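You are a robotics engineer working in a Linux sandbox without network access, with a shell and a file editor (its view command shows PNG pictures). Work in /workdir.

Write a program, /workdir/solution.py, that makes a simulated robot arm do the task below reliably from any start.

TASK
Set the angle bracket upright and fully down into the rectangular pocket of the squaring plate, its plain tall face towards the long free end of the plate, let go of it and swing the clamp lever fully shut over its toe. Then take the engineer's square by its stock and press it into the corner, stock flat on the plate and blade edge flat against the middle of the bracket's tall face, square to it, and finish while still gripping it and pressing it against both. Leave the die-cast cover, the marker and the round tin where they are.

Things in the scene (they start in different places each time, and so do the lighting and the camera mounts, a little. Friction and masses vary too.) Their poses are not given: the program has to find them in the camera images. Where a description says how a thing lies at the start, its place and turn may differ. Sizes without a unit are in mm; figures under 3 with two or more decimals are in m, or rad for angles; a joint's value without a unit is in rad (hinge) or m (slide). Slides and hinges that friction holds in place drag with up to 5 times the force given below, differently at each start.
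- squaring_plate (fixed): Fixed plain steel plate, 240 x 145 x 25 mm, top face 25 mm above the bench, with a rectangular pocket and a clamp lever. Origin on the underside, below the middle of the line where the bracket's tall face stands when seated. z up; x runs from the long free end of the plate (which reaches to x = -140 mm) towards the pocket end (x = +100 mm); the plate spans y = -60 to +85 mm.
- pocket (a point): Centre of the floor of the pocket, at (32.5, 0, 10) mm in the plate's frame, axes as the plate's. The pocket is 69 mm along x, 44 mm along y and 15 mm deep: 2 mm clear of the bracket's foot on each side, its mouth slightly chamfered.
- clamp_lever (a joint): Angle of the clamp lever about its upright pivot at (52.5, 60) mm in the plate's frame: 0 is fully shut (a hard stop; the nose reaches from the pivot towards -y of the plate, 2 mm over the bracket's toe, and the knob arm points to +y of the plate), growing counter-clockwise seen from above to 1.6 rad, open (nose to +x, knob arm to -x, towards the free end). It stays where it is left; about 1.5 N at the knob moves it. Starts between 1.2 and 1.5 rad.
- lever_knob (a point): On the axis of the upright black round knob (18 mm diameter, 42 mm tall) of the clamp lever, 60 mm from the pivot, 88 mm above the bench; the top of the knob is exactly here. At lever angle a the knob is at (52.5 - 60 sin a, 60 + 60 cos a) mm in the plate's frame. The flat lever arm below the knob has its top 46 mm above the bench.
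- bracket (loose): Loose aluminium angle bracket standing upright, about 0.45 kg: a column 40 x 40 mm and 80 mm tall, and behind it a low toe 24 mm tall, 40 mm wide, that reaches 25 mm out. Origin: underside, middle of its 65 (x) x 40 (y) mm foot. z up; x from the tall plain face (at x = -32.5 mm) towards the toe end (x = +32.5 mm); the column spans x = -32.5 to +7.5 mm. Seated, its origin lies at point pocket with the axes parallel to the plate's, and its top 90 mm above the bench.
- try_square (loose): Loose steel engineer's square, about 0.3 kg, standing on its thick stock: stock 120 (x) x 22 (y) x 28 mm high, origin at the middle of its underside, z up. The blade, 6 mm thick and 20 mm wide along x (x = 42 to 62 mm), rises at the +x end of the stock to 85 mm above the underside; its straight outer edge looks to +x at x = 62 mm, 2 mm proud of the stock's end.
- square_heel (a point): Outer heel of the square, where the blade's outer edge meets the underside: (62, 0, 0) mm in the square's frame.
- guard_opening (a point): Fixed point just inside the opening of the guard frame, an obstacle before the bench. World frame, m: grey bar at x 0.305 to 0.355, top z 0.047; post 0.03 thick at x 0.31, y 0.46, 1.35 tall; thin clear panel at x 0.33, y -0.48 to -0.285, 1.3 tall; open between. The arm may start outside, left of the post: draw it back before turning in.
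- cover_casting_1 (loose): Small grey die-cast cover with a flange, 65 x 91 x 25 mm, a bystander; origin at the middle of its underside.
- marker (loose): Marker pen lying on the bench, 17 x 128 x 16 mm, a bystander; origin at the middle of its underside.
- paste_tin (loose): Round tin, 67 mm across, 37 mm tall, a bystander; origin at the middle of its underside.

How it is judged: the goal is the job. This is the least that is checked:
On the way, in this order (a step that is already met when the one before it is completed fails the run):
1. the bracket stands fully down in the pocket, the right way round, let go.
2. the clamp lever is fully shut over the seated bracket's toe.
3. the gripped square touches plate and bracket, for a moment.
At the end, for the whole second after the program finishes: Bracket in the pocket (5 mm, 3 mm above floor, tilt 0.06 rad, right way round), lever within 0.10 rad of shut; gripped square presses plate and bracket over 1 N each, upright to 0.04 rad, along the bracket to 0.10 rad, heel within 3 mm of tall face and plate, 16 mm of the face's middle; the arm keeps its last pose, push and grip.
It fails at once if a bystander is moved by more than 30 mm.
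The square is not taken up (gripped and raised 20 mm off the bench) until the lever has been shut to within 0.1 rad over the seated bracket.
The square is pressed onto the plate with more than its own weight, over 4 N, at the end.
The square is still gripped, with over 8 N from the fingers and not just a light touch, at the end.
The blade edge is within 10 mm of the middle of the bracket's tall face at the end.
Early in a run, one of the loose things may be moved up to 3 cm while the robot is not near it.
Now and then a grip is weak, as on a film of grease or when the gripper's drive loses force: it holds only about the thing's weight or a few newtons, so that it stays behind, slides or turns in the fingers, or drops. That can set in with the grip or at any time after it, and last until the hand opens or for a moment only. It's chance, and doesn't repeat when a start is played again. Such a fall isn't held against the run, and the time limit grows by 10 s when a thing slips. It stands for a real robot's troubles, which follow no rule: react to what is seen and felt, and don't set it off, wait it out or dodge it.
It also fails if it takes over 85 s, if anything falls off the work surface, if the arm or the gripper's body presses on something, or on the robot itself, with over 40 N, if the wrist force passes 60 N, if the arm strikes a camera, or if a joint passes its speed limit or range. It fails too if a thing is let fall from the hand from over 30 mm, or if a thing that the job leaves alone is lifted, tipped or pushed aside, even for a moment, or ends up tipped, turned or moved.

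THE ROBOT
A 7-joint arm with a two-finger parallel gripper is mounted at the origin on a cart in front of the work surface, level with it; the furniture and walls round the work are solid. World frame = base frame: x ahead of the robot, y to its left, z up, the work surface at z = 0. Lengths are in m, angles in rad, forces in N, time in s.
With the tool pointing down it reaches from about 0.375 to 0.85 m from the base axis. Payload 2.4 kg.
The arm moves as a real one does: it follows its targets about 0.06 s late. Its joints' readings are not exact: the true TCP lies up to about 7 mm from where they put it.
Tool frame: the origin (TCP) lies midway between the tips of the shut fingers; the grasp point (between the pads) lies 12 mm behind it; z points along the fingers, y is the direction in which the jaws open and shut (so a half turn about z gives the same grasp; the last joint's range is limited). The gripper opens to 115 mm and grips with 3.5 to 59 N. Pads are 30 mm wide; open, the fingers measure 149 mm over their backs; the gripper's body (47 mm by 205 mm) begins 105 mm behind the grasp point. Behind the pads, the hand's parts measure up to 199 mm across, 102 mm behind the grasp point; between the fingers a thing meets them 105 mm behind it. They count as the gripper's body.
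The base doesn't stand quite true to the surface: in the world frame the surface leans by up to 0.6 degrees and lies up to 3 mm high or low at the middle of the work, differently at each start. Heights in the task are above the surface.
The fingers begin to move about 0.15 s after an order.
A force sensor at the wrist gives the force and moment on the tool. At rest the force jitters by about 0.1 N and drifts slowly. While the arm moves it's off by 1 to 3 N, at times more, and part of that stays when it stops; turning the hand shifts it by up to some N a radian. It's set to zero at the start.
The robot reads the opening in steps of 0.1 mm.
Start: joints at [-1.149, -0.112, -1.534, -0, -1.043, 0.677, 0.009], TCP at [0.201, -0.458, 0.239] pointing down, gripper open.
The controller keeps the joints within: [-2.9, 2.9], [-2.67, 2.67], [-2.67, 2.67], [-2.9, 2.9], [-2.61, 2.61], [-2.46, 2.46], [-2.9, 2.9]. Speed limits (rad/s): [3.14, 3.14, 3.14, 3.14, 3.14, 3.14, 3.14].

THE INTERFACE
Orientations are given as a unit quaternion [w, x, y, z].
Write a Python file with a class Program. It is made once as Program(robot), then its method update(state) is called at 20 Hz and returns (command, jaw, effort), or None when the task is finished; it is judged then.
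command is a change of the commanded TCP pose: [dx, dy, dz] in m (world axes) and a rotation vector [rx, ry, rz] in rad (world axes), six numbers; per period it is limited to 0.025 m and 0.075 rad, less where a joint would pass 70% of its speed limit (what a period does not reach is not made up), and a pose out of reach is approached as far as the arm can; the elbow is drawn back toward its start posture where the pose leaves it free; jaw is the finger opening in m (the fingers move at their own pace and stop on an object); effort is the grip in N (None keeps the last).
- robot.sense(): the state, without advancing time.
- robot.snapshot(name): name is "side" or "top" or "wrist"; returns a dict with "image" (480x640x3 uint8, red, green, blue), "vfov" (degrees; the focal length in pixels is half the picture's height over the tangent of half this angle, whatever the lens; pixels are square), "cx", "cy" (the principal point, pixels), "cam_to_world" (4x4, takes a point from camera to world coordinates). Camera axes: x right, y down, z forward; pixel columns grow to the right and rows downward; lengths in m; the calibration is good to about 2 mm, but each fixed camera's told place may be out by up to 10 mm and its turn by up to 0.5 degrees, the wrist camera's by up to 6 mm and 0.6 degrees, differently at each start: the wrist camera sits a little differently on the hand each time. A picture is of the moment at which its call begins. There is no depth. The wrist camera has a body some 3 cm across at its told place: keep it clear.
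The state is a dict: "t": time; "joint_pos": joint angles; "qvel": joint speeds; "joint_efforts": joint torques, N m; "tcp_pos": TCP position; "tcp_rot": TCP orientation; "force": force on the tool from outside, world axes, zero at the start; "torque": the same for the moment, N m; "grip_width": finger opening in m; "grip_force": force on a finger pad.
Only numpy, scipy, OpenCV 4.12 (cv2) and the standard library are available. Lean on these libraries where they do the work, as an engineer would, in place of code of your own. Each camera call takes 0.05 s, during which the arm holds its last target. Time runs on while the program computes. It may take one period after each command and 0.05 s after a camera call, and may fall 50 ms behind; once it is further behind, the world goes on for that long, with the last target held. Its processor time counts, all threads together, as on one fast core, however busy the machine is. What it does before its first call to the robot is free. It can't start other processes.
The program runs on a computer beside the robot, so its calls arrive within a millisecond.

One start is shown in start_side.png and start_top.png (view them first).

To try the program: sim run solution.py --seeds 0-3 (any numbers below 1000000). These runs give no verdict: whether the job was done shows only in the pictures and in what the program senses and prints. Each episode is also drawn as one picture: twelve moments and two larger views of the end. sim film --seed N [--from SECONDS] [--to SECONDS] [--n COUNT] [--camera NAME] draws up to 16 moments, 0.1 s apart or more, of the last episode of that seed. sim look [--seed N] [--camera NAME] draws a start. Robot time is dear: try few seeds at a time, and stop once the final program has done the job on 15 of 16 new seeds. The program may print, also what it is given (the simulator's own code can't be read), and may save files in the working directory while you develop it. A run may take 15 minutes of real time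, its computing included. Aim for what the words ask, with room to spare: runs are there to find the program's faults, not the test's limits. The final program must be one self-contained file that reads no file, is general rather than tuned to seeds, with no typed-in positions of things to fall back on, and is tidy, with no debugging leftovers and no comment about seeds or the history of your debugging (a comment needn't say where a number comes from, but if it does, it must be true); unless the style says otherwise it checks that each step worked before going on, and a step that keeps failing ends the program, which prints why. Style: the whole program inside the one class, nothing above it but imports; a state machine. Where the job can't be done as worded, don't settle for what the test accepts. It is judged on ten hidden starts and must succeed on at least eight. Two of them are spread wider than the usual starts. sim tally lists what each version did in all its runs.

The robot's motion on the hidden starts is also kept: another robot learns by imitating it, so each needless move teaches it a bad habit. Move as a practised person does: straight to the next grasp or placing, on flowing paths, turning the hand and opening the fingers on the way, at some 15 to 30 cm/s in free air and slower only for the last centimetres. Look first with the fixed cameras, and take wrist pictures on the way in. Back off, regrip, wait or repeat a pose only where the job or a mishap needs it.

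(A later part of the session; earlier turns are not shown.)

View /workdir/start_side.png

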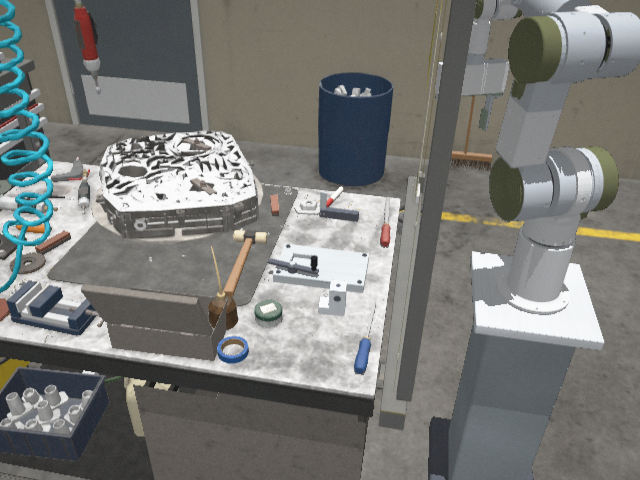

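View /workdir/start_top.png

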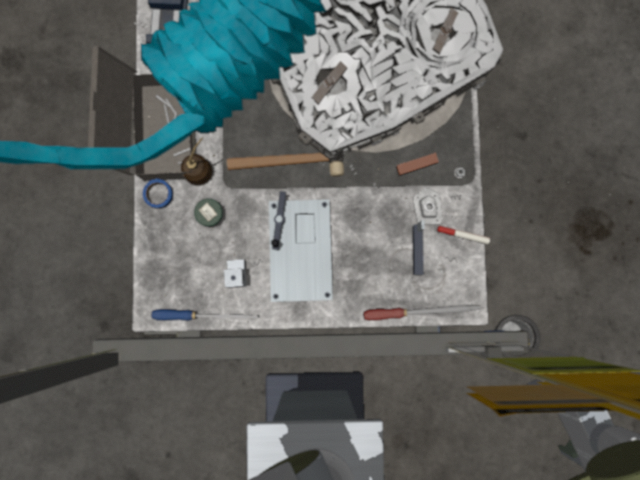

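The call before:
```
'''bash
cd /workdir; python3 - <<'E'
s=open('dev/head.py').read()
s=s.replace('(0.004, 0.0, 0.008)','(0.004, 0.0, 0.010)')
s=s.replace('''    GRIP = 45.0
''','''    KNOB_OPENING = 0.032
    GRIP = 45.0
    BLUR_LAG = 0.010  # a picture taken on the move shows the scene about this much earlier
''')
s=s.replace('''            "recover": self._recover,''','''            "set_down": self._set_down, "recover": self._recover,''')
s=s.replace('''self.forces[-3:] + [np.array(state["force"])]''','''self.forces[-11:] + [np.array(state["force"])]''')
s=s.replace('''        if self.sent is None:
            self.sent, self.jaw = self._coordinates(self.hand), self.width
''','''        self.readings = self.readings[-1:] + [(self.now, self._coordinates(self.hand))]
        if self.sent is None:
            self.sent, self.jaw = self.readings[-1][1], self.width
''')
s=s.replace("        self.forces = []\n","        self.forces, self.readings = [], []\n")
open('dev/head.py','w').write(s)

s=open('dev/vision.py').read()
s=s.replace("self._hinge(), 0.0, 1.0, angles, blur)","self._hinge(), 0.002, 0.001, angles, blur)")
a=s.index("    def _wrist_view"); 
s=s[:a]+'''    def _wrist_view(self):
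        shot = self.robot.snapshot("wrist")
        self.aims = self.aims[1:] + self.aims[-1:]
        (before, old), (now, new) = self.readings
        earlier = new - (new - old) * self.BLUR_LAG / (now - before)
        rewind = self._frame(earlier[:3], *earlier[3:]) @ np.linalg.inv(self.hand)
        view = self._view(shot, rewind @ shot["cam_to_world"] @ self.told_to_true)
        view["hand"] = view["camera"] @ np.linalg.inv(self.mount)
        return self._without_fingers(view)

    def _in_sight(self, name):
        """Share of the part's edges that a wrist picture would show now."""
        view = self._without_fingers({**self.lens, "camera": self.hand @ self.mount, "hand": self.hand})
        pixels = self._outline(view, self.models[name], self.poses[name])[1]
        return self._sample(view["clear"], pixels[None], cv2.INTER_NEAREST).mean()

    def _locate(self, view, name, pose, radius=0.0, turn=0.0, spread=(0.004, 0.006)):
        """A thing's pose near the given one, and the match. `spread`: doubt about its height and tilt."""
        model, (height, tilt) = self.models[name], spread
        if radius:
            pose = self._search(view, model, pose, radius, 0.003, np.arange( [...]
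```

View /workdir/pics/a.png

```text
seed 11: ran (33.56 s, 0.21 s of it while the program computed)
  peaks (forces smoothed over 0.04 s; joint_speed as a share of its limit): {'wrist_N': 24.03, 'joint_speed': 0.42}
  printed:
    15.4 s: the square gave way in the fingers, trying again
    20.4 s: the square gave way in the fingers, trying again
    25.6 s: the square gave way in the fingers, trying again
    Stopped at 31.1 s: the square gave way in the fingers, 4 times
seed 11 drawn, picture: /workdir/pics/film_22_11.png
  0.00 lever 1.280 score 0.74
  0.31 look fit pads m=0.85 w=[-5.8 -1.3 -1.6] ypr=[-0.003  0.002 -0.006]  hand=[-5.8 -1.3 -1.6] [-0.003  0.002 -0.006]
0.00 -> reach
  2.41 reach fit bracket m=0.37 w=[ 518.  -147.8   -6.4] ypr=[-0.407  0.002  0.   ]  hand=[  88.5   32.9 -157.6] [0.048 0.002 0.001]
  2.86 reach fit bracket m=0.66 w=[ 517.8 -147.9  -10.1] ypr=[-0.4    0.001 -0.002]  hand=[  31.5   -8.3 -133.3] [-0.003  0.005 -0.001]
3.66 -> grip
4.06 -> carry
  5.31 carry fit bracket m=0.73 w=[578.7  24.4  56.9] ypr=[-0.096  0.01  -0.001]  hand=[  8.1  -0.3 -44. ] [-0.001  0.014 -0.003]
  5.31 carry fit plate m=0.36 w=[565.5  56.4  -1.3] ypr=[-0.038  0.    -0.001]  hand=[  -8.4   30.2 -102.2] [ 0.057  0.004 -0.002]
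  5.66 carry fit bracket m=0.69 w=[590.7  56.1  48. ] ypr=[-0.038  0.012 -0.001]  hand=[  8.1  -0.2 -43.9] [-0.001  0.014 -0.002]
  5.66 carry fit plate m=0.46 w=[566.1  58.6  -0.6] ypr=[-0.034  0.001  0.001]  hand=[-16.7   1.3 -92.5] [ 0.003  0.003 -0.   ]
6.11 -> seat
7.16 -> release
  7.41 release fit bracket m=0.45 w=[600.4  58.3   5.5] ypr=[-0.033  0.01  -0.001]  hand=[  8.9   0.8 -40.4] [-0.001  0.014 -0.001]
  7.41 lever 1.260 score 0.24
7.41 -> swing
  10.06 lever 0.000 score 0.32
10.51 -> reach
  11.26 reach fit square m=0.66 w=[507.9 352.7  -9.7] ypr=[-0.456 -0.001  0.   ]  hand=[ -71.    24.  -123.2] [ 0.165  0.003 -0.002]
12.26 -> grip
12.66 -> carry
  14.36 carry fit square m=0.68 w=[492.1  60.9  49.7] ypr=[-0.037  0.003 -0.006]  hand=[ -5.6  -0.1 -11.9] [ 0.004  0.009 -0.007]
14.56 -> press
15.36 -> recover
  16.66 recover fit square m=0.63 w=[503.8  58.5  10.3] ypr=[-0.035  0.02  -0.014]  hand=[   8.7   -2.  -144.2] [ 0.     0.038 -0.015]
  16.66 recover fit square m=0.64 w=[503.6  58.5  10.4] ypr=[-0.034  0.031 -0.014]  hand=[   8.5   -2.  -144.1] [ 0.001  0.049 -0.015]
  16.66 recover fit square m=0.71 w=[504.4  58.4  12.9] ypr=[-0.034  0.009 -0.012]  hand=[   9.4   -2.1 -141.6] [ 0.001  0.026 -0.013]
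  16.66 recover fit square m=0.66 w=[503.5  58.5  10.5] ypr=[-0.034  0.03  -0.014]  hand=[   8.4   -2.  -144.1] [ 0.001  0.047 -0.015]
  16.66 reach fit square m=0.78 w=[504.8  58.3  12.7] ypr=[-0.032  0.033 -0.012]  hand=[  15.6   -2.3 -141.5] [ 0.002  0.047 -0.013]
16.66 -> reach
17.71 -> grip
18.11 -> carry
  19.26 carry fit square m=0.74 w=[491.2  59.6  45.8] ypr=[-0.036 -0.024 -0.001]  hand=[-3.6  0.3 -8. ] [ 0.001 -0.019 -0.   ]
19.46 -> press
20.36 -> recover
  21.66 recover fit square m=0.57 w=[503.5  58.5   5.9] ypr=[-0.048  0.016 -0.019]  hand=[   6.2   -3.  -148.3] [-0.012  0.037 -0.021]
  21.66 recover fit square m=0.77 w=[503.3  58.3  11.4] ypr=[-0.041  0.041 -0.013]  hand=[   6.1   -3.3 -142.8] [-0.006  0.062 -0.016]
  21.66 recover fit square m=0.67 w=[503.8  58.2  14.4] ypr=[-0.042  0.015 -0.013]  hand=[   6.7   -3.4 -139.8] [-0.007  0.036 -0.015]
  21.66 recover fit square m=0.75 w=[503.5  58.2  12.6] ypr=[-0.041  0.039 -0.013]  hand=[   6.3   -3.3 -141.6] [-0.005  0.06  -0.015]
  21.66 reach fit square m=0.77 w=[503.4  58.2  12. ] ypr=[-0.04   0.043 -0.012]  hand=[  12.2   -3.5 -143. ] [-0.006  0.061 -0.014]
21.66 -> reach
22.71 -> grip
23.11 -> carry
  24.26 carry fit square m=0.73 w=[492.   59.8  47.5] ypr=[-0.036 -0.033 -0.001]  hand=[-2.6  0.3 -7.3] [ 0.001 -0.027 -0.   ]
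24.46 -> press
25.56 -> recover
  26.86 recover fit square m=0.56 w=[505.5  58.5   4.7] ypr=[-0.051 -0.014 -0.018]  hand=[   8.2   -3.  -149.6] [-0.017  0.008 -0.021]
  26.86 recover fit square m=0.69 w=[503.5  58.2  11.1] ypr=[-0.039  0.033 -0.013]  hand=[   6.4   -3.4 -143.2] [-0.005  0.055 -0.016]
  26.86 recover fit square m=0.73 w=[505.8  57.9  16.3] ypr=[-0.04  -0.012 -0.01 ]  hand=[   8.8   -3.5 -138. ] [-0.006  0.011 -0.013]
  26.86 recover fit square m=0.72 w=[505.7  57.9  15.9] ypr=[-0.04  -0.012 -0.01 ]  hand=[   8.8   -3.6 -138.4] [-0.006  0.011 -0.014]
  26.86 reach fit square m=0.81 w=[508.3  57.8  19.3] ypr=[-0.039 -0.003 -0.003]  hand=[  18.8   -4.  -135.5] [-0.006  0.018 -0.006]
26.86 -> reach
27.96 -> grip
28.36 -> carry
  29.46 carry fit square m=0.68 w=[486.6  60.1  43.9] ypr=[-0.032  0.015 -0.005]  hand=[ -6.6  -0.1 -11.1] [ 0.004  0.025 -0.004]
29.71 -> press
31.11 -> None
3.06 reach   pos [ -53.0 -187.3  126.0] aim-pos [ 1.9 -4.1 -7.8] ypr [-2.3  9.8  0.6] trim [ 1.3  4.0 -5.2] F [0.9 0.4 0.3] w 63.9 g 0 cpu 0
3.16 reach   pos [ -46.7 -191.0  123.8] aim-pos [  1.0  -8.2 -15.7] ypr [-8.1 13.4 -0.3] trim [ 1.2  4.0 -5.3] F [1.1 1.8 1.2] w 63.9 g 0 cpu 0
3.26 reach   pos [ -42.3 -199.9  112.9] aim-pos [ -1.2  -2.4 -20.3] ypr [-3.9  9.1  1.2] trim [ 1.1  4.1 -5.4] F [ 2.2 -0.3 -0.1] w 63.9 g 0 cpu 0
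3.36 reach   pos [ -38.5 -204.3   97.4] aim-pos [ -4.9   1.9 -22.6] ypr [-0.8 10.4  0.5] trim [ 1.0  4.1 -5.5] F [ 1.4  0.6 -0.4] w 63.9 g 0 cpu 0
3.46 reach   pos [ -38.1 -203.9   79.6] aim-pos [ -5.4   1.5 -20.8] ypr [-0.9 11.0 -0.9] trim [ 0.9  4.1 -5.6] F [ 2.2 -0.2  1.2] w 63.9 g 0 cpu 0
3.56 reach   pos [ -41.0 -203.1   61.3] aim-pos [ -2.4   0.7 -14.2] ypr [-0.7  5.3 -0.7] trim [ 0.9  4.2 -5.6] F [-0.0  0.2 -0.3] w 63.9 g 0 cpu 0
3.66 grip    pos [ -41.1 -203.0   49.1] aim-pos [ -2.4   0.6 -10.0] ypr [-0.7  5.7 -0.9] trim [ 0.8  4.2 -5.6] F [ 0.2  1.0 -0.3] w 63.9 g 0 cpu 0
3.76 grip    pos [ -40.2 -203.5   41.9] aim-pos [-3.3  1.0 -7.5] ypr [-0.3  7.9 -1.1] trim [ 0.8  4.2 -5.6] F [ 1.1  0.7 -0.6] w 63.9 g 0 cpu 0
3.86 grip    pos [ -40.3 -203.6   37.1] aim-pos [-3.2  1.1 -4.2] ypr [-0.0  8.0 -1.1] trim [ 0.1  4.4 -6.1] F [ 1.5  0.5 -1.0] w 61.3 g 0 cpu 0
3.96 grip    pos [ -40.9 -203.4   35.4] aim-pos [-2.5  1.0 -2.5] ypr [-0.1  7.0 -1.0] trim [-0.4  4.7 -6.6] F [ 1.1  0.7 -0.6] w 50.6 g 0 cpu 0
4.06 carry   pos [ -40.7 -203.4   35.5] aim-pos [-2.8  1.0 -2.2] ypr [ 0.1  7.6 -1.1] trim [-0.9  4.9 -7.1] F [ 1.3  0.7 -1.6] w 39.8 g 45 cpu 1
4.16 carry   pos [ -40.7 -203.4   35.4] aim-pos [-2.7  1.0  2.6] ypr [-0.1  7.6 -1.1] trim [-1.5  5.1 -7.6] F [1.1 0.7 0.8] w 39.8 g 45 cpu 0
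4.26 carry   pos [ -40.9 -203.4   35.5] aim-pos [-2.5  1.0 15.8] ypr [-0.0  7.5 -1.1] trim [-1.5  5.1 -7.5] F [ 4.1 -0.1 -5.4] w 39.8 g 45 cpu 0
4.36 carry   pos [ -51.6 -200.8   42.3] aim-pos [ 8.2 -1.7 26.6] ypr [  0.1 -16.7   1.8] trim [-1.4  5.1 -7.4] F [-1.0  1.5 -9.2] w 39.8 g 45 cpu 0
4.46 carry   pos [ -46.1 -202.1   64.7] aim-pos [ 3.4  1.9 20.7] ypr [ 4.2 -4.6  0.4] trim [-1.4  5.1 -7.3] F [ 0.6  1.1 -5.4] w 39.8 g 45 cpu 0
4.56 carry   pos [ -38.3 -203.8   87.9] aim-pos [-0.3 15.8  7.3] ypr [25.4 13.1 -0.9] trim [-1.4  5.1 -7.4] F [ 0.9 -2.3 -3.2] w 39.8 g 45 cpu 0
4.66 carry   pos [ -36.7 -192.7   98.7] aim-pos [ 5.7 27.7 -1.1] ypr [47.9  8.8 -0.1] trim [-1.5  5.2 -7.5] F [-1.0 -2.0 -3.1] w 39.8 g 45 cpu 0
4.76 carry   pos [ -30.5 -168.5  101.5] aim-pos [ 8.4 30.0 -3.9] ypr [53.3  6.9 -0.7] trim [-1.5  5.2 -7.6] F [-0.8  0.6 -5.8] w 39.8 g 45 cpu 0
4.86 carry   pos [ -22.1 -140.7  101.9] aim-pos [ 9.0 28.8 -4.3] ypr [51.5  6.0 -1.2] trim [-1.5  5.2 -7.7] F [ 1.9  1.4 -5.1] w 39.8 g 45 cpu 0
4.96 carry   pos [ -14.6 -113.8  100.9] aim-pos [10.3 28.4 -3.3] ypr [50.8  2.6 -0.6] trim [-1.5  5.2 -7.7] F [ 1.8 -0.8 -5.6] w 39.8 g 45 cpu 0
5.06 carry   pos [ -5.3 -87.2 100.9] aim-pos [ 9.5 27.4 -3.3] ypr [48.8  3.3 -0.7] trim [-1.5  5.2 -7.8] F [-0.5 -1.3 -4.5] w 39.8 g 45 cpu 0
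5.16 carry   pos [  3.5 -61.3 100.7] aim-pos [ 8.1 23.3 -3.1] ypr [41.8  3.3 -1.0] trim [-1.5  5.2 -7.9] F [ 1.3  1.9 -5.3] w 39.8 g 45 cpu 0
5.26 carry   pos [ 10.8 -38.7 100.4] aim-pos [ 6.7 18.5 -2.8] ypr [35.2  2.8 -1.6] trim [-1.5  5.2 -7.9] F [ 1.6  0.4 -4.4] w 39.8 g 45 cpu 0
5.41 carry   pos [ 18.8 -16.0  99.6] aim-pos [ 3.2  9.4 -3.0] ypr [21.5  5.2 -4.5] trim [-1.5  5.2 -8.0] F [ 3.2  5.6 -6.1] w 39.8 g 45 cpu 0
5.51 carry   pos [21.2 -9.0 98.7] aim-pos [ 2.5  8.3 -6.9] ypr [16.4  0.9 -1.1] trim [-1.5  5.2 -8.0] F [ 1.9  0.3 -5.0] w 39.8 g 45 cpu 0
5.61 carry   pos [24.7  0.7 94.1] aim-pos [ -0.9  -0.6 -10.1] ypr [ 1.8  3.3 -2.5] trim [-1.5  5.2 -8.0] F [ 1.8  2.6 -4.4] w 39.8 g 45 cpu 0
5.76 carry   pos [17.1 -0.9 85.4] aim-pos [-0.7 -0.5 -7.5] ypr [ 0.9  1.8 -2.0] trim [-1.7  5.1 -8.7] F [ 1.4  0.7 -6.2] w 39.8 g 45 cpu 0
5.86 carry   pos [19.3 -1.1 80.7] aim-pos [-0.3  0.2 -4.3] ypr [ 1.7  6.5 -1.9] trim [-2.0  5.1 -8.9] F [ 3.0  0.1 -4.3] w 39.8 g 45 cpu 0
5.96 carry   pos [17.8 -1.4 74.8] aim-pos [4.5 1.1 2.1] ypr [ 1.9 -0.9 -0.6] trim [-2.0  5.1 -8.8] F [ 0.7  0.6 -5.9] w 39.8 g 45 cpu 0
6.06 carry   pos [20.1 -1.1 72.9] aim-pos [3.7 1.2 1.3] ypr [ 1.2 -2.6  0.3] trim [-1.6  5.3 -8.0] F [ 0.8  0.8 -6.1] w 39.8 g 45 cpu 0
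6.16 seat    pos [25.5 -0.2 73.9] aim-pos [-1.7  0.2 -2.6] ypr [ 0.1  5.0 -0.2] trim [-1.8  5.4 -8.0] F [ 3.4  0.8 -4.4] w 39.8 g 45 cpu 0
6.26 seat    pos [23.9 -0.1 71.7] aim-pos [-0.1  0.2 -3.5] ypr [-0.3  0.1  0.4] trim [-2.0  5.4 -8.0] F [ 0.7  0.6 -6.0] w 39.8 g 45 cpu 0
6.36 seat    pos [24.5  0.0 70.4] aim-pos [-0.7  0.0 -5.5] ypr [-0.5  0.3  0.5] trim [-2.0  5.4 -8.0] F [ 0.8  0.2 -5.2] w 39.8 g 45 cpu 0
6.46 seat    pos [27.2  0.5 68.0] aim-pos [-3.3 -0.4 -6.3] ypr [-0.6  6.6 -0.4] trim [-2.6  5.4 -8.0] F [ 2.1  0.7 -5.7] w 39.8 g 45 cpu 0
6.56 seat    pos [24.3  0.1 63.5] aim-pos [-0.5  0.0 -5.1] ypr [-0.5  0.9  0.4] trim [-2.9  5.4 -8.0] F [ 1.1  0.7 -5.3] w 39.8 g 45 cpu 1
6.66 seat    pos [23.1 -0.1 59.2] aim-pos [ 0.7  0.2 -4.0] ypr [-0.5 -1.2  0.6] trim [-2.7  5.4 -8.0] F [ 0.9  1.2 -5.9] w 39.8 g 45 cpu 0
6.76 seat    pos [23.9 -0.0 56.0] aim-pos [-0.1  0.1 -3.7] ypr [-0.6  0.6  0.4] trim [-2.7  5.4 -8.0] F [ 1.7  1.4 -5.3] w 39.8 g 45 cpu 0
6.86 seat    pos [23.7 -0.0 52.7] aim-pos [ 0.1  0.1 -2.6] ypr [-0.6  0.1  0.4] trim [-2.7  5.4 -8.0] F [ 1.7  1.2 -5.7] w 39.8 g 45 cpu 0
6.96 seat    pos [23.2 -0.1 50.4] aim-pos [ 0.6  0.2 -2.5] ypr [-0.6 -1.0  0.6] trim [-2.6  5.5 -8.0] F [ 1.9  0.8 -5.4] w 39.8 g 45 cpu 0
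7.06 seat    pos [24.1  0.0 48.6] aim-pos [-0.3  0.1 -2.9] ypr [-0.6  1.0  0.3] trim [-2.6  5.5 -8.0] F [ 1.5  0.9 -5.2] w 39.8 g 45 cpu 0
7.16 release pos [23.8 -0.0 46.3] aim-pos [-0.0  0.1 -1.7] ypr [-0.6  0.4  0.4] trim [-2.6  5.5 -8.0] F [ 1.0  1.0 -5.2] w 39.8 g 45 cpu 0
7.26 release pos [24.8  0.1 45.7] aim-pos [-1.0 -0.0 -1.1] ypr [-0.5  2.5  0.2] trim [-2.6  5.5 -8.0] F [ 2.0  1.2 -0.6] w 39.8 g 45 cpu 0
7.36 release pos [24.5  0.1 45.7] aim-pos [-0.7 -0.0 -1.1] ypr [-0.6  1.8  0.3] trim [-2.6  5.5 -8.0] F [ 0.7  1.0 -0.7] w 42.5 g 0 cpu 0
7.51 swing   pos [24.9  0.1 45.9] aim-pos [-1.1 -0.0  0.5] ypr [-0.6  2.7  0.2] trim [-2.9  5.5 -8.3] F [ 1.3  1.0 -0.3] w 53.1 g 0 cpu 0
7.61 swing   pos [24.9  0.1 45.9] aim-pos [-1.1 -0.0  9.5] ypr [-0.6  2.8  0.2] trim [-3.0  5.5 -8.4] F [ 1.2  0.8 -0.5] w 53.9 g 0 cpu 0
7.71 swing   pos [19.9 -0.5 47.7] aim-pos [ 4.0  0.6 23.9] ypr [-0.2 -8.6  1.5] trim [-2.9  5.5 -8.3] F [ 0.9  1.2 -2.6] w 54.0 g 0 cpu 0
7.81 swing   pos [18.5 -0.7 64.3] aim-pos [ 5.1  1.4 24.7] ypr [ -0.7 -12.2   2.1] trim [-2.8  5.5 -8.2] F [ 1.4  1.1 -0.2] w 54.0 g 0 cpu 0
7.91 swing   pos [25.3  0.1 88.9] aim-pos [-3.6  5.7 12.5] ypr [-3.6  3.7  0.3] trim [-2.8  5.5 -8.2] F [ 1.2 -0.4  0.4] w 54.0 g 0 cpu 0
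8.01 swing   pos [ 24.6   3.9 104.1] aim-pos [-7.6 14.8  1.6] ypr [-7.9  6.7  0.3] trim [-2.9  5.5 -8.2] F [ 1.7 -0.1  1.2] w 54.0 g 0 cpu 1
8.11 swing   pos [ 19.1  17.1 108.5] aim-pos [-8.2 18.3 -2.5] ypr [-12.5   3.9  -0.1] trim [-2.9  5.5 -8.3] F [ 0.9  0.4 -0.9] w 51.4 g 0 cpu 0
8.21 swing   pos [ 13.8  35.1 110.4] aim-pos [-8.9 17.3 -4.4] ypr [-14.9   4.6  -1.3] trim [-2.9  5.5 -8.4] F [1.8 0.7 0.8] w 40.6 g 0 cpu 0
8.31 swing   pos [  5.5  52.1 109.4] aim-pos [-6.2 15.5 -5.1] ypr [-14.4  -0.6  -0.3] trim [-3.0  5.5 -8.5] F [ 1.8  0.5 -0.6] w 33.2 g 0 cpu 0
8.41 swing   pos [  0.5  68.5 108.5] aim-pos [ -4.4   8.0 -12.8] ypr [-10.2   1.4  -1.4] trim [-3.0  5.5 -8.5] F [1.2 1.3 1.0] w 32.1 g 0 cpu 0
8.51 swing   pos [ -3.5  78.2 102.1] aim-pos [ -1.1   0.1 -21.9] ypr [-5.2  2.4 -2.3] trim [-3.0  5.4 -8.6] F [ 0.9  1.4 -0.3] w 32.0 g 0 cpu 0
8.61 swing   pos [-2.7 79.9 86.8] aim-pos [ -1.9  -1.3 -19.2] ypr [-1.4  6.4 -3.3] trim [-3.0  5.4 -8.8] F [2.0 0.3 0.7] w 32.0 g 0 cpu 0
8.71 swing   pos [-7.8 78.3 67.6] aim-pos [ 3.7  3.2 -4.3] ypr [-10.1  -6.1   1.1] trim [-3.0  5.4 -8.8] F [-0.1  0.6 -2.5] w 32.0 g 0 cpu 0
8.81 swing   pos [-7.6 79.1 61.0] aim-pos [5.8 9.5 2.0] ypr [-51.6  -8.0   2.7] trim [-2.9  5.4 -8.7] F [ 0.9 -1.0 -0.2] w 32.0 g 0 cpu 0
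8.91 swing   pos [-5.3 85.0 60.2] aim-pos [ 8.1 11.8  2.8] ypr [-104.1   -5.7    4.5] trim [-2.8  5.4 -8.7] F [ 0.0 -7.5  4.9] w 32.0 g 3 cpu 1
9.01 swing   pos [-1.8 92.0 60.3] aim-pos [10.6 12.0  2.7] ypr [-121.5   -7.4    6.0] trim [-2.8  5.5 -8.6] F [-0.9 -6.4  2.6] w 32.1 g 3 cpu 0
9.11 swing   pos [ 3.3 99.7 60.2] aim-pos [12.6 10.6  2.8] ypr [-124.1   -8.3    7.8] trim [-2.7  5.6 -8.5] F [-3.1 -6.1  3.3] w 32.1 g 3 cpu 0
9.21 swing   pos [  9.1 106.0  60.1] aim-pos [14.7  9.4  2.9] ypr [-124.5   -9.5   10.5] trim [-2.5  5.6 -8.5] F [-2.6 -6.0  6.3] w 32.1 g 3 cpu 0
9.31 swing   pos [ 16.1 111.5  59.7] aim-pos [16.4  7.8  3.3] ypr [-125.0   -9.8   13.0] trim [-2.4  5.7 -8.4] F [-6.1 -2.1  4.6] w 32.1 g 3 cpu 1
9.41 swing   pos [ 23.9 115.8  59.2] aim-pos [17.8  6.0  3.8] ypr [-125.4   -9.4   15.3] trim [-2.3  5.8 -8.4] F [-6.2 -1.1  3.2] w 32.1 g 3 cpu 1
9.51 swing   pos [ 32.5 118.9  58.7] aim-pos [17.8  4.0  4.3] ypr [-116.3   -8.0   17.0] trim [-2.2  5.8 -8.3] F [-5.8 -0.8  1.7] w 32.1 g 3 cpu 0
9.61 swing   pos [ 41.6 121.8  58.6] aim-pos [14.1  1.4  4.4] ypr [-48.5  -5.3  16.3] trim [-2.1  5.8 -8.2] F [-6.0 -1.4  3.4] w 32.1 g 3 cpu 1
9.71 swing   pos [ 47.7 123.4  58.6] aim-pos [12.6 -0.2  4.4] ypr [-6.2 -4.3 15.2] trim [-2.1  5.8 -8.2] F [-5.6 -1.9  3.1] w 32.1 g 3 cpu 0
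9.81 swing   pos [ 51.2 124.4  58.6] aim-pos [13.6 -1.2  4.4] ypr [-3.8 -5.3 16.2] trim [-2.1  5.8 -8.2] F [-6.6 -0.4  3.3] w 32.1 g 3 cpu 0
9.91 swing   pos [ 55.5 124.9  58.5] aim-pos [13.7 -1.7  4.5] ypr [-2.9 -5.4 15.9] trim [-2.1  5.8 -8.2] F [-7.1  0.5  2.2] w 32.1 g 3 cpu 0
10.01 swing   pos [ 57.7 124.6  58.1] aim-pos [16.0 -1.4  4.9] ypr [-2.8 -7.0 21.1] trim [-2.1  5.8 -8.2] F [-9.5  0.7  3.7] w 32.1 g 4 cpu 0
10.16 swing   pos [ 58.3 123.6  57.2] aim-pos [13.7 -0.7  5.8] ypr [ -7.9 -10.0  31.3] trim [-0.9  5.6 -7.1] F [-12.7  -0.2   7.1] w 32.1 g 6 cpu 1
10.26 swing   pos [ 58.3 123.5  57.2] aim-pos [ 5.9 -1.8  7.1] ypr [-27.2  -9.5  31.0] trim [-0.8  5.6 -7.0] F [-11.6  -0.9   5.9] w 32.1 g 6 cpu 0
10.36 swing   pos [ 58.6 123.1  57.7] aim-pos [-3.0 -2.6 13.9] ypr [-30.4  -5.4  17.3] trim [-0.7  5.5 -6.9] F [-2.9 -0.4 -4.0] w 32.1 g 1 cpu 0
10.46 swing   pos [ 55.3 121.5  66.3] aim-pos [-2.7 -1.4 20.0] ypr [-11.3  -2.5   5.5] trim [-0.7  5.5 -6.8] F [-0.4  0.7 -1.8] w 32.0 g 0 cpu 0
10.56 reach   pos [ 54.2 121.5  83.8] aim-pos [-3.2  0.8 16.2] ypr [ 8.9 -1.1 -3.1] trim [-0.7  5.5 -6.8] F [ 1.3  0.8 -0.1] w 32.0 g 0 cpu 2
10.66 reach   pos [ 53.5 121.1  99.7] aim-pos [-10.6  12.7   6.2] ypr [55.3  0.9 -4.2] trim [-0.7  5.5 -6.8] F [ 0.3 -1.1  1.0] w 32.0 g 0 cpu 1
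10.76 reach   pos [ 48.2 131.2 108.4] aim-pos [-19.8  23.2  -1.2] ypr [99.8  2.8 -7.2] trim [-0.8  5.5 -6.8] F [ 0.1 -1.4 -0.9] w 39.1 g 0 cpu 0
10.86 reach   pos [ 33.4 152.8 111.8] aim-pos [-21.0  24.6  -3.8] ypr [111.2   2.2  -5.5] trim [-0.9  5.5 -6.9] F [-0.1 -0.7 -0.6] w 41.6 g 0 cpu 0
10.96 reach   pos [ 15.7 176.6 111.7] aim-pos [-18.7  22.8  -2.9] ypr [106.2   1.4  -3.0] trim [-0.9  5.5 -7.0] F [ 1.3  1.1 -0.8] w 41.9 g 0 cpu 0
11.06 reach   pos [  0.0 199.4 112.6] aim-pos [-16.2  18.9  -3.2] ypr [90.7  1.7 -3.3] trim [-0.9  5.4 -7.1] F [0.3 0.1 0.1] w 42.0 g 0 cpu 0
11.16 reach   pos [-13.5 219.0 113.4] aim-pos [-13.6  14.9  -3.4] ypr [74.4  1.9 -3.7] trim [-1.0  5.4 -7.1] F [-0.0  2.9 -0.4] w 42.0 g 0 cpu 0
11.26 reach   pos [-24.3 234.3 113.8] aim-pos [-13.0  14.4  -3.4] ypr [69.2  2.2 -3.3] trim [-1.1  5.4 -7.2] F [ 0.8 -1.1 -1.2] w 42.0 g 0 cpu 46
11.41 reach   pos [-32.5 246.3 113.7] aim-pos [-14.9  17.1  -4.1] ypr [58.0  4.6 -3.2] trim [-1.1  5.4 -7.3] F [ 3.1 -3.3 -0.1] w 42.0 g 0 cpu 0
11.51 reach   pos [-45.2 263.2 112.0] aim-pos [-11.3  14.2  -6.1] ypr [29.7  1.3 -2.7] trim [-1.1  5.4 -7.3] F [-0.5  2.4 -0.5] w 42.0 g 0 cpu 0
11.61 reach   pos [-54.8 276.8 109.7] aim-pos [ -7.8  10.2 -13.0] ypr [ 8.4  2.5 -2.9] trim [-1.2  5.4 -7.4] F [ 1.3 -0.2 -0.8] w 42.0 g 0 cpu 0
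11.71 reach   pos [-60.6 289.1 103.4] aim-pos [ -3.8   0.9 -21.9] ypr [-1.2  4.5 -7.9] trim [-1.2  5.3 -7.5] F [1.5 1.8 0.8] w 42.0 g 0 cpu 0
11.81 reach   pos [-62.7 291.4  86.1] aim-pos [ -1.9  -1.1 -22.4] ypr [-2.1  3.6 -5.5] trim [-1.2  5.3 -7.6] F [2.2 0.1 0.6] w 42.0 g 0 cpu 0
11.91 reach   pos [-64.5 289.3  64.5] aim-pos [ -0.1   0.9 -18.8] ypr [-0.7  0.3  0.9] trim [-1.2  5.3 -7.6] F [-0.3 -0.4 -0.3] w 42.0 g 0 cpu 0
12.01 reach   pos [-64.7 289.7  45.6] aim-pos [  0.2   0.6 -16.5] ypr [-1.0 -0.1  1.1] trim [-1.2  5.3 -7.5] F [0.9 1.2 0.1] w 42.0 g 0 cpu 0
12.11 reach   pos [-64.2 289.7  29.0] aim-pos [ -0.3   0.5 -12.3] ypr [-0.6  0.3  0.6] trim [-1.2  5.3 -7.5] F [1.3 0.7 0.2] w 42.0 g 0 cpu 0
12.21 reach   pos [-64.7 289.4  16.0] aim-pos [ 0.2  0.8 -7.8] ypr [-0.6 -0.4  1.8] trim [-1.2  5.3 -7.5] F [ 1.1  0.4 -1.4] w 42.0 g 0 cpu 0
12.31 grip    pos [-64.0 290.0   8.4] aim-pos [-0.6  0.2 -5.6] ypr [-0.7  0.6 -0.0] trim [-1.2  5.4 -7.4] F [ 1.0 -0.2 -0.9] w 42.0 g 0 cpu 0
12.41 grip    pos [-63.4 290.4   3.8] aim-pos [-1.2 -0.1 -2.7] ypr [-0.5  1.4 -1.4] trim [-1.4  5.3 -7.5] F [ 1.2  0.7 -0.4] w 42.0 g 0 cpu 0
12.51 grip    pos [-64.0 290.3   1.8] aim-pos [-0.6 -0.1 -0.8] ypr [-0.3  0.5 -0.7] trim [-1.6  5.3 -7.6] F [ 0.5  0.2 -0.7] w 34.3 g 0 cpu 0
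12.61 grip    pos [-63.5 290.6   2.3] aim-pos [-1.0 -0.3 -1.3] ypr [-0.1  1.0 -1.7] trim [-1.8  5.3 -7.8] F [ 0.7 -0.8  0.5] w 22.5 g 0 cpu 0
12.71 carry   pos [-63.5 290.7   2.2] aim-pos [-1.1 -0.4  0.5] ypr [ 0.0  1.1 -2.0] trim [-2.0  5.2 -8.1] F [1.3 0.1 1.3] w 21.8 g 45 cpu 0
12.81 carry   pos [-63.5 290.7   2.3] aim-pos [-1.1 -0.4  9.5] ypr [ 0.1  1.1 -2.0] trim [-2.1  5.2 -8.2] F [1.2 0.1 1.1] w 21.8 g 45 cpu 0
12.91 carry   pos [-66.8 288.5   3.8] aim-pos [ 2.2  1.7 24.2] ypr [ 0.6 -3.1  4.1] trim [-2.1  5.2 -8.1] F [ 0.8  0.5 -5.7] w 21.8 g 45 cpu 0
13.01 carry   pos [-70.7 285.8  19.5] aim-pos [ 6.2  3.8 26.0] ypr [ 1.5 -8.7 13.7] trim [-2.0  5.3 -8.0] F [-1.3 -1.6 -4.6] w 21.8 g 45 cpu 0
13.11 carry   pos [-63.0 291.4  45.0] aim-pos [-1.9 -9.8 13.4] ypr [11.9  2.1 -5.4] trim [-2.0  5.3 -8.0] F [ 0.5  0.6 -0.3] w 21.8 g 45 cpu 0
13.21 carry   pos [-61.9 286.7  62.0] aim-pos [ -3.8 -25.9   1.0] ypr [ 26.6   4.4 -10.6] trim [-2.0  5.2 -8.1] F [-0.3  2.2 -1.3] w 21.8 g 45 cpu 0
13.31 carry   pos [-62.0 266.0  69.3] aim-pos [ -4.8 -32.7  -6.0] ypr [37.5  4.6 -8.7] trim [-2.1  5.1 -8.2] F [ 2.0  1.9 -1.1] w 21.8 g 45 cpu 0
13.41 carry   pos [-64.5 236.2  68.5] aim-pos [ -3.4 -30.9  -5.2] ypr [41.2  2.2 -4.0] trim [-2.2  5.1 -8.3] F [ 0.8  0.2 -4.0] w 21.8 g 45 cpu 0
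13.51 carry   pos [-66.3 207.1  67.9] aim-pos [ -2.7 -29.8  -4.6] ypr [42.4  1.1 -2.3] trim [-2.2  5.1 -8.4] F [ 0.1 -1.2 -2.4] w 21.8 g 45 cpu 0
13.61 carry   pos [-66.5 179.4  68.3] aim-pos [ -3.6 -30.0  -5.0] ypr [42.7  2.8 -3.7] trim [-2.2  5.1 -8.5] F [ 0.7  1.3 -3.2] w 21.8 g 45 cpu 0
13.71 carry   pos [-67.6 151.3  68.4] aim-pos [ -3.6 -29.9  -5.1] ypr [42.7  3.1 -3.4] trim [-2.3  5.2 -8.6] F [ 0.4  0.2 -3.3] w 21.8 g 45 cpu 0
13.81 carry   pos [-68.6 123.2  68.4] aim-pos [ -3.7 -29.9  -5.1] ypr [42.8  3.6 -3.3] trim [-2.3  5.2 -8.7] F [ 0.0  1.4 -1.9] w 21.8 g 45 cpu 0
13.91 carry   pos [-69.6  95.3  68.4] aim-pos [ -3.7 -29.9  -5.1] ypr [42.8  4.2 -3.1] trim [-2.4  5.2 -8.8] F [ 3.5  1.1 -3.4] w 21.8 g 45 cpu 0
14.01 carry   pos [-70.6  67.2  68.4] aim-pos [ -3.4 -29.6  -5.2] ypr [42.6  4.6 -2.8] trim [-2.4  5.2 -8.9] F [ 1.8  1.9 -1.5] w 21.8 g 45 cpu 0
14.11 carry   pos [-71.2  39.3  68.4] aim-pos [ -2.6 -25.4  -6.9] ypr [37.3  5.0 -2.2] trim [-2.5  5.2 -9.0] F [ 0.2  1.5 -3.1] w 21.8 g 45 cpu 0
14.21 carry   pos [-70.7  14.5  67.3] aim-pos [ -1.0 -12.5 -10.5] ypr [23.4  5.9 -1.3] trim [-2.5  5.3 -9.1] F [ 0.9 -2.0 -3.0] w 21.8 g 45 cpu 0
14.31 carry   pos [-70.1   1.2  63.5] aim-pos [  2.3  -1.2 -13.4] ypr [10.5  4.3 -0.8] trim [-2.6  5.3 -9.2] F [ 1.1 -1.0 -3.8] w 21.8 g 45 cpu 0
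14.46 carry   pos [-65.5   0.4  52.6] aim-pos [ 1.6 -0.4 -8.6] ypr [ 2.1  5.4 -2.0] trim [ -2.8   5.3 -10.1] F [ 2.2  1.8 -4.9] w 21.8 g 45 cpu 0
14.56 press   pos [-63.3   0.5  44.9] aim-pos [ 2.4 -0.6 -3.6] ypr [ 0.0  2.3 -1.0] trim [ -2.8   5.3 -10.1] F [ 4.5 -0.2 -2.7] w 21.8 g 45 cpu 0
14.66 press   pos [-66.3   0.2  36.5] aim-pos [ 8.5 -0.4  3.3] ypr [ -0.5 -11.3   0.8] trim [ -2.8   5.3 -10.1] F [-1.1  0.9 -4.8] w 21.8 g 45 cpu 1
14.76 press   pos [-59.8   0.9  36.8] aim-pos [ 5.0 -1.3  1.7] ypr [-0.9 -2.6 -0.4] trim [ -2.8   5.3 -10.1] F [ 1.7  1.7 -3.4] w 21.8 g 45 cpu 0
14.86 press   pos [-55.6   0.9  37.1] aim-pos [ 3.8 -1.6  0.2] ypr [-0.4  1.7 -1.1] trim [ -2.8   5.3 -10.1] F [ 0.7  1.6 -2.7] w 21.8 g 45 cpu 0
14.96 press   pos [-55.4   0.2  34.9] aim-pos [ 6.6 -1.0  1.2] ypr [ 0.1 -4.8  0.0] trim [ -2.8   5.3 -10.1] F [-2.5  1.5 -2.2] w 21.8 g 45 cpu 0
15.06 press   pos [-55.4  -0.7  32.7] aim-pos [8.7 0.1 1.7] ypr [  0.4 -10.7   1.7] trim [ -2.8   5.3 -10.1] F [-6.7  1.1 -1.7] w 21.8 g 45 cpu 0
15.16 press   pos [-55.4  -1.0  30.6] aim-pos [10.3  0.7  2.4] ypr [  0.4 -12.9   2.0] trim [ -2.8   5.3 -10.1] F [-7.6  1.0 -1.7] w 21.8 g 45 cpu 0
15.26 press   pos [-55.4  -1.2  29.5] aim-pos [11.5  1.2  2.2] ypr [  0.1 -14.2   2.2] trim [ -2.8   5.3 -10.1] F [-9.3  1.1 -1.1] w 21.8 g 45 cpu 0
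15.36 recover pos [-55.4  -1.2  28.6] aim-pos [-0.0  0.0  0.3] ypr [ -0.0 -14.0   2.0] trim [ -2.8   5.3 -10.1] F [-11.6   1.9   6.0] w 21.8 g 45 cpu 0
15.46 recover pos [-55.4  -1.1  28.8] aim-pos [ 0.1 -0.2  0.1] ypr [-0.7  7.0 -1.0] trim [ -2.8   5.3 -10.1] F [-3.8  1.0  1.8] w 21.8 g 45 cpu 0
15.56 recover pos [-51.8  -1.2  28.5] aim-pos [-3.6 -0.1  0.4] ypr [ 0.2 16.6 -2.1] trim [ -2.8   5.3 -10.1] F [ 3.7  1.1 -1.5] w 24.6 g 0 cpu 0
15.66 recover pos [-51.3  -1.1  28.8] aim-pos [-4.1 -0.1  0.4] ypr [-0.1 18.2 -2.2] trim [ -3.2   5.3 -10.1] F [1.7 0.9 0.6] w 35.2 g 0 cpu 0
15.76 recover pos [-53.6  -1.4  27.2] aim-pos [-1.7  0.2  6.9] ypr [ 0.6 14.4 -1.8] trim [-3.7  5.4 -9.8] F [ 0.7  0.3 -0.9] w 41.1 g 0 cpu 0
15.86 recover pos [-55.0  -1.7  30.5] aim-pos [-0.4  0.5 16.8] ypr [ 1.1 13.3 -1.5] trim [-3.7  5.4 -9.7] F [ 2.2  0.3 -0.2] w 41.9 g 0 cpu 0
15.96 recover pos [-61.0  -2.5  40.8] aim-pos [ 5.6  1.3 24.1] ypr [1.3 1.2 0.1] trim [-3.6  5.4 -9.6] F [ 1.4  0.7 -2.4] w 42.0 g 0 cpu 0
16.06 recover pos [-56.8  -1.9  62.2] aim-pos [ 1.5  0.7 20.7] ypr [ 1.3 10.0 -1.0] trim [-3.6  5.4 -9.6] F [2.7 1.3 0.0] w 42.0 g 0 cpu 0
16.16 recover pos [-54.9  -1.7  82.8] aim-pos [-0.5  0.4 18.1] ypr [ 1.4 14.1 -1.7] trim [-3.6  5.4 -9.6] F [2.3 0.8 0.3] w 42.0 g 0 cpu 0
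16.26 recover pos [-56.1  -1.8 100.3] aim-pos [ 0.8  0.6 18.6] ypr [ 1.4 11.0 -1.3] trim [-3.5  5.4 -9.6] F [ 2.7 -0.4 -1.4] w 42.0 g 0 cpu 0
16.36 recover pos [-56.3  -2.0 118.0] aim-pos [-0.8  0.8 17.8] ypr [ 1.6 10.3 -0.8] trim [-3.5  5.4 -9.6] F [2.3 1.2 0.0] w 42.0 g 0 cpu 1
16.46 recover pos [-56.9  -2.2 135.0] aim-pos [-9.3  1.4 11.7] ypr [ 2.6 12.2 -0.7] trim [-3.5  5.5 -9.7] F [0.8 1.6 0.8] w 42.0 g 0 cpu 0
16.56 recover pos [-64.4  -1.3 147.7] aim-pos [-13.2   1.1   2.1] ypr [ 2.5 13.7 -1.1] trim [-3.5  5.5 -9.7] F [ 1.5  0.3 -0.2] w 42.0 g 0 cpu 0
16.66 reach   pos [-75.1  -0.2 154.8] aim-pos [-6.4  0.2 -5.0] ypr [ 1.0 16.3 -1.6] trim [ -4.1   5.5 -10.2] F [-0.1  1.4  1.0] w 42.0 g 0 cpu 139
16.86 reach   pos [-82.6  -0.4 150.8] aim-pos [ 4.5  0.3 -4.2] ypr [ 0.8 14.6 -2.1] trim [ -3.9   5.6 -10.5] F [1.1 0.6 0.3] w 42.0 g 0 cpu 0
16.96 reach   pos [-81.1  -0.2 147.1] aim-pos [12.7 -0.3 -9.2] ypr [ 1.1 20.5 -4.8] trim [ -3.9   5.6 -10.5] F [-0.5  0.7  1.1] w 42.0 g 0 cpu 0
17.06 reach   pos [-72.4   0.4 136.0] aim-pos [ 14.0  -1.3 -11.2] ypr [ 0.1 19.5 -5.0] trim [ -3.8   5.6 -10.4] F [ 0.5 -0.3 -0.6] w 42.0 g 0 cpu 0
17.16 reach   pos [-61.0   0.9 121.8] aim-pos [  6.4  -2.1 -13.0] ypr [-1.9 13.6 -2.5] trim [ -3.8   5.5 -10.3] F [3.8 0.0 0.3] w 42.0 g 0 cpu 0
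17.26 reach   pos [-59.5   0.9 105.3] aim-pos [  4.8  -2.4 -14.3] ypr [-3.5 -0.6  0.3] trim [ -3.7   5.5 -10.2] F [-0.8  0.3 -1.4] w 42.0 g 0 cpu 0
17.36 reach   pos [-54.6   0.8  91.2] aim-pos [ -0.6  -2.5 -18.2] ypr [-3.5  9.5 -0.6] trim [ -3.7   5.4 -10.2] F [2.6 0.9 0.8] w 42.0 g 0 cpu 0
17.46 reach   pos [-56.4  -0.3  72.9] aim-pos [  0.6  -1.6 -17.1] ypr [-2.4  7.6 -0.4] trim [ -3.7   5.4 -10.2] F [ 0.9  0.5 -0.0] w 42.0 g 0 cpu 0
17.56 reach   pos [-57.6  -1.2  54.5] aim-pos [  1.4  -0.8 -12.5] ypr [-1.3  6.0 -0.2] trim [ -3.6   5.4 -10.1] F [ 2.1  0.5 -0.4] w 42.0 g 0 cpu 0
17.66 reach   pos [-58.7  -2.0  39.8] aim-pos [ 2.1 -0.2 -7.2] ypr [-0.5  4.1 -0.0] trim [ -3.6   5.4 -10.0] F [ 1.2 -0.2 -1.5] w 42.0 g 0 cpu 1
17.76 grip    pos [-58.5  -2.2  30.5] aim-pos [ 1.7  0.0 -4.2] ypr [-0.2  4.7 -0.1] trim [ -3.6   5.4 -10.0] F [2.0 0.5 0.3] w 42.0 g 0 cpu 0
17.86 grip    pos [-57.8  -2.3  24.8] aim-pos [ 1.0  0.0 -1.2] ypr [-0.1  6.3 -0.4] trim [-3.4  5.4 -9.7] F [ 1.3  0.3 -0.2] w 42.0 g 0 cpu 0
17.96 grip    pos [-58.3  -2.4  22.0] aim-pos [1.5 0.2 1.2] ypr [-0.0  4.6 -0.1] trim [-3.2  5.4 -9.4] F [ 1.0  0.9 -0.5] w 34.3 g 0 cpu 0
18.06 grip    pos [-57.9  -2.3  21.6] aim-pos [1.0 0.1 1.6] ypr [ 0.1  5.0 -0.4] trim [-2.9  5.4 -9.1] F [ 1.5  1.6 -0.2] w 22.5 g 0 cpu 0
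18.16 carry   pos [-57.9  -2.4  21.6] aim-pos [1.0 0.1 3.4] ypr [-0.2  4.5 -0.3] trim [-2.7  5.4 -8.8] F [0.9 1.3 3.5] w 21.9 g 45 cpu 1
18.26 carry   pos [-58.0  -2.5  22.0] aim-pos [ 1.2  0.2 12.0] ypr [-0.4  2.7  0.1] trim [-2.6  5.4 -8.5] F [ 2.2  1.0 -4.5] w 21.9 g 45 cpu 0
18.36 carry   pos [-60.3  -3.0  27.5] aim-pos [ 3.4  0.7 22.7] ypr [ 0.1 -5.5  1.3] trim [-2.6  5.4 -8.5] F [ 2.2  0.1 -5.3] w 21.9 g 45 cpu 0
18.46 carry   pos [-60.2  -3.0  45.2] aim-pos [ 3.4  0.8 23.0] ypr [ 0.0 -6.1  1.6] trim [-2.5  5.4 -8.4] F [-0.3  0.6 -6.1] w 21.9 g 45 cpu 0
18.56 carry   pos [-57.7  -2.6  67.6] aim-pos [ 0.8  0.4 18.6] ypr [-0.1 -0.2  0.7] trim [-2.5  5.5 -8.4] F [-1.1  0.5 -1.8] w 21.9 g 45 cpu 0
18.66 carry   pos [-57.4  -2.6  86.3] aim-pos [-1.6  0.6 15.7] ypr [-0.2 -2.2  1.8] trim [-2.5  5.5 -8.4] F [-0.9  1.0 -3.5] w 21.9 g 45 cpu 0
18.76 carry   pos [-54.7  -2.4 103.2] aim-pos [-12.1   1.3   2.4] ypr [-0.9 -1.9  4.8] trim [-2.5  5.5 -8.5] F [ 3.2  1.1 -1.4] w 21.9 g 45 cpu 0
18.86 carry   pos [-59.8  -3.3 112.7] aim-pos [-14.5   3.1 -19.0] ypr [-0.7  1.6  7.1] trim [-2.6  5.5 -8.6] F [2.5 1.0 1.4] w 21.9 g 45 cpu 0
18.96 carry   pos [-68.1  -3.2 103.1] aim-pos [ -7.8   3.2 -27.1] ypr [ 1.2 11.5  3.3] trim [-2.7  5.6 -8.7] F [ 1.1  1.4 -0.5] w 21.9 g 45 cpu 0
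19.06 carry   pos [-75.6  -3.9  83.2] aim-pos [  0.9   3.9 -22.2] ypr [2.9 4.2 2.9] trim [-2.8  5.6 -8.8] F [ 0.2  0.4 -4.5] w 21.9 g 45 cpu 0
19.16 carry   pos [-71.5  -2.3  66.3] aim-pos [ -0.2   2.3 -15.3] ypr [ 2.7 10.4  0.5] trim [-2.8  5.7 -8.9] F [ 2.0  2.0 -2.3] w 21.9 g 45 cpu 0
19.26 carry   pos [-71.8  -1.7  52.6] aim-pos [ 4.2  1.7 -8.6] ypr [2.6 2.0 0.9] trim [-2.8  5.7 -9.0] F [-0.2  0.6 -4.0] w 21.9 g 45 cpu 12
19.41 carry   pos [-69.5  -0.8  44.3] aim-pos [ 5.3  0.7 -5.6] ypr [ 1.1 -1.1  1.0] trim [-2.8  5.9 -8.7] F [-1.7  1.0 -1.3] w 21.9 g 45 cpu 0
19.51 press   pos [-65.8  -0.3  37.0] aim-pos [4.6 0.2 0.3] ypr [0.2 0.1 0.5] trim [-2.8  5.9 -8.7] F [ 1.8  0.3 -4.8] w 21.9 g 45 cpu 0
19.61 press   pos [-64.2   0.5  34.3] aim-pos [ 6.1 -0.8  1.5] ypr [-1.3 -3.5  0.2] trim [-2.8  5.9 -8.7] F [ 0.8  0.7 -3.4] w 21.9 g 45 cpu 0
19.71 press   pos [-58.1   1.4  35.3] aim-pos [ 3.0 -2.1 -0.8] ypr [-2.3  4.7 -1.0] trim [-2.8  5.9 -8.7] F [ 1.5  0.7 -2.9] w 21.9 g 45 cpu 0
19.81 press   pos [-57.6   1.6  33.8] aim-pos [ 5.4 -2.9 -0.6] ypr [-3.0 -1.4 -0.3] trim [-2.8  5.9 -8.7] F [-1.2  0.9 -3.0] w 21.9 g 45 cpu 0
19.91 press   pos [-57.5   0.7  31.6] aim-pos [ 8.0 -2.3  0.4] ypr [-1.7 -9.2  0.7] trim [-2.8  5.9 -8.7] F [-4.9  0.9 -2.1] w 21.9 g 45 cpu 0
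```

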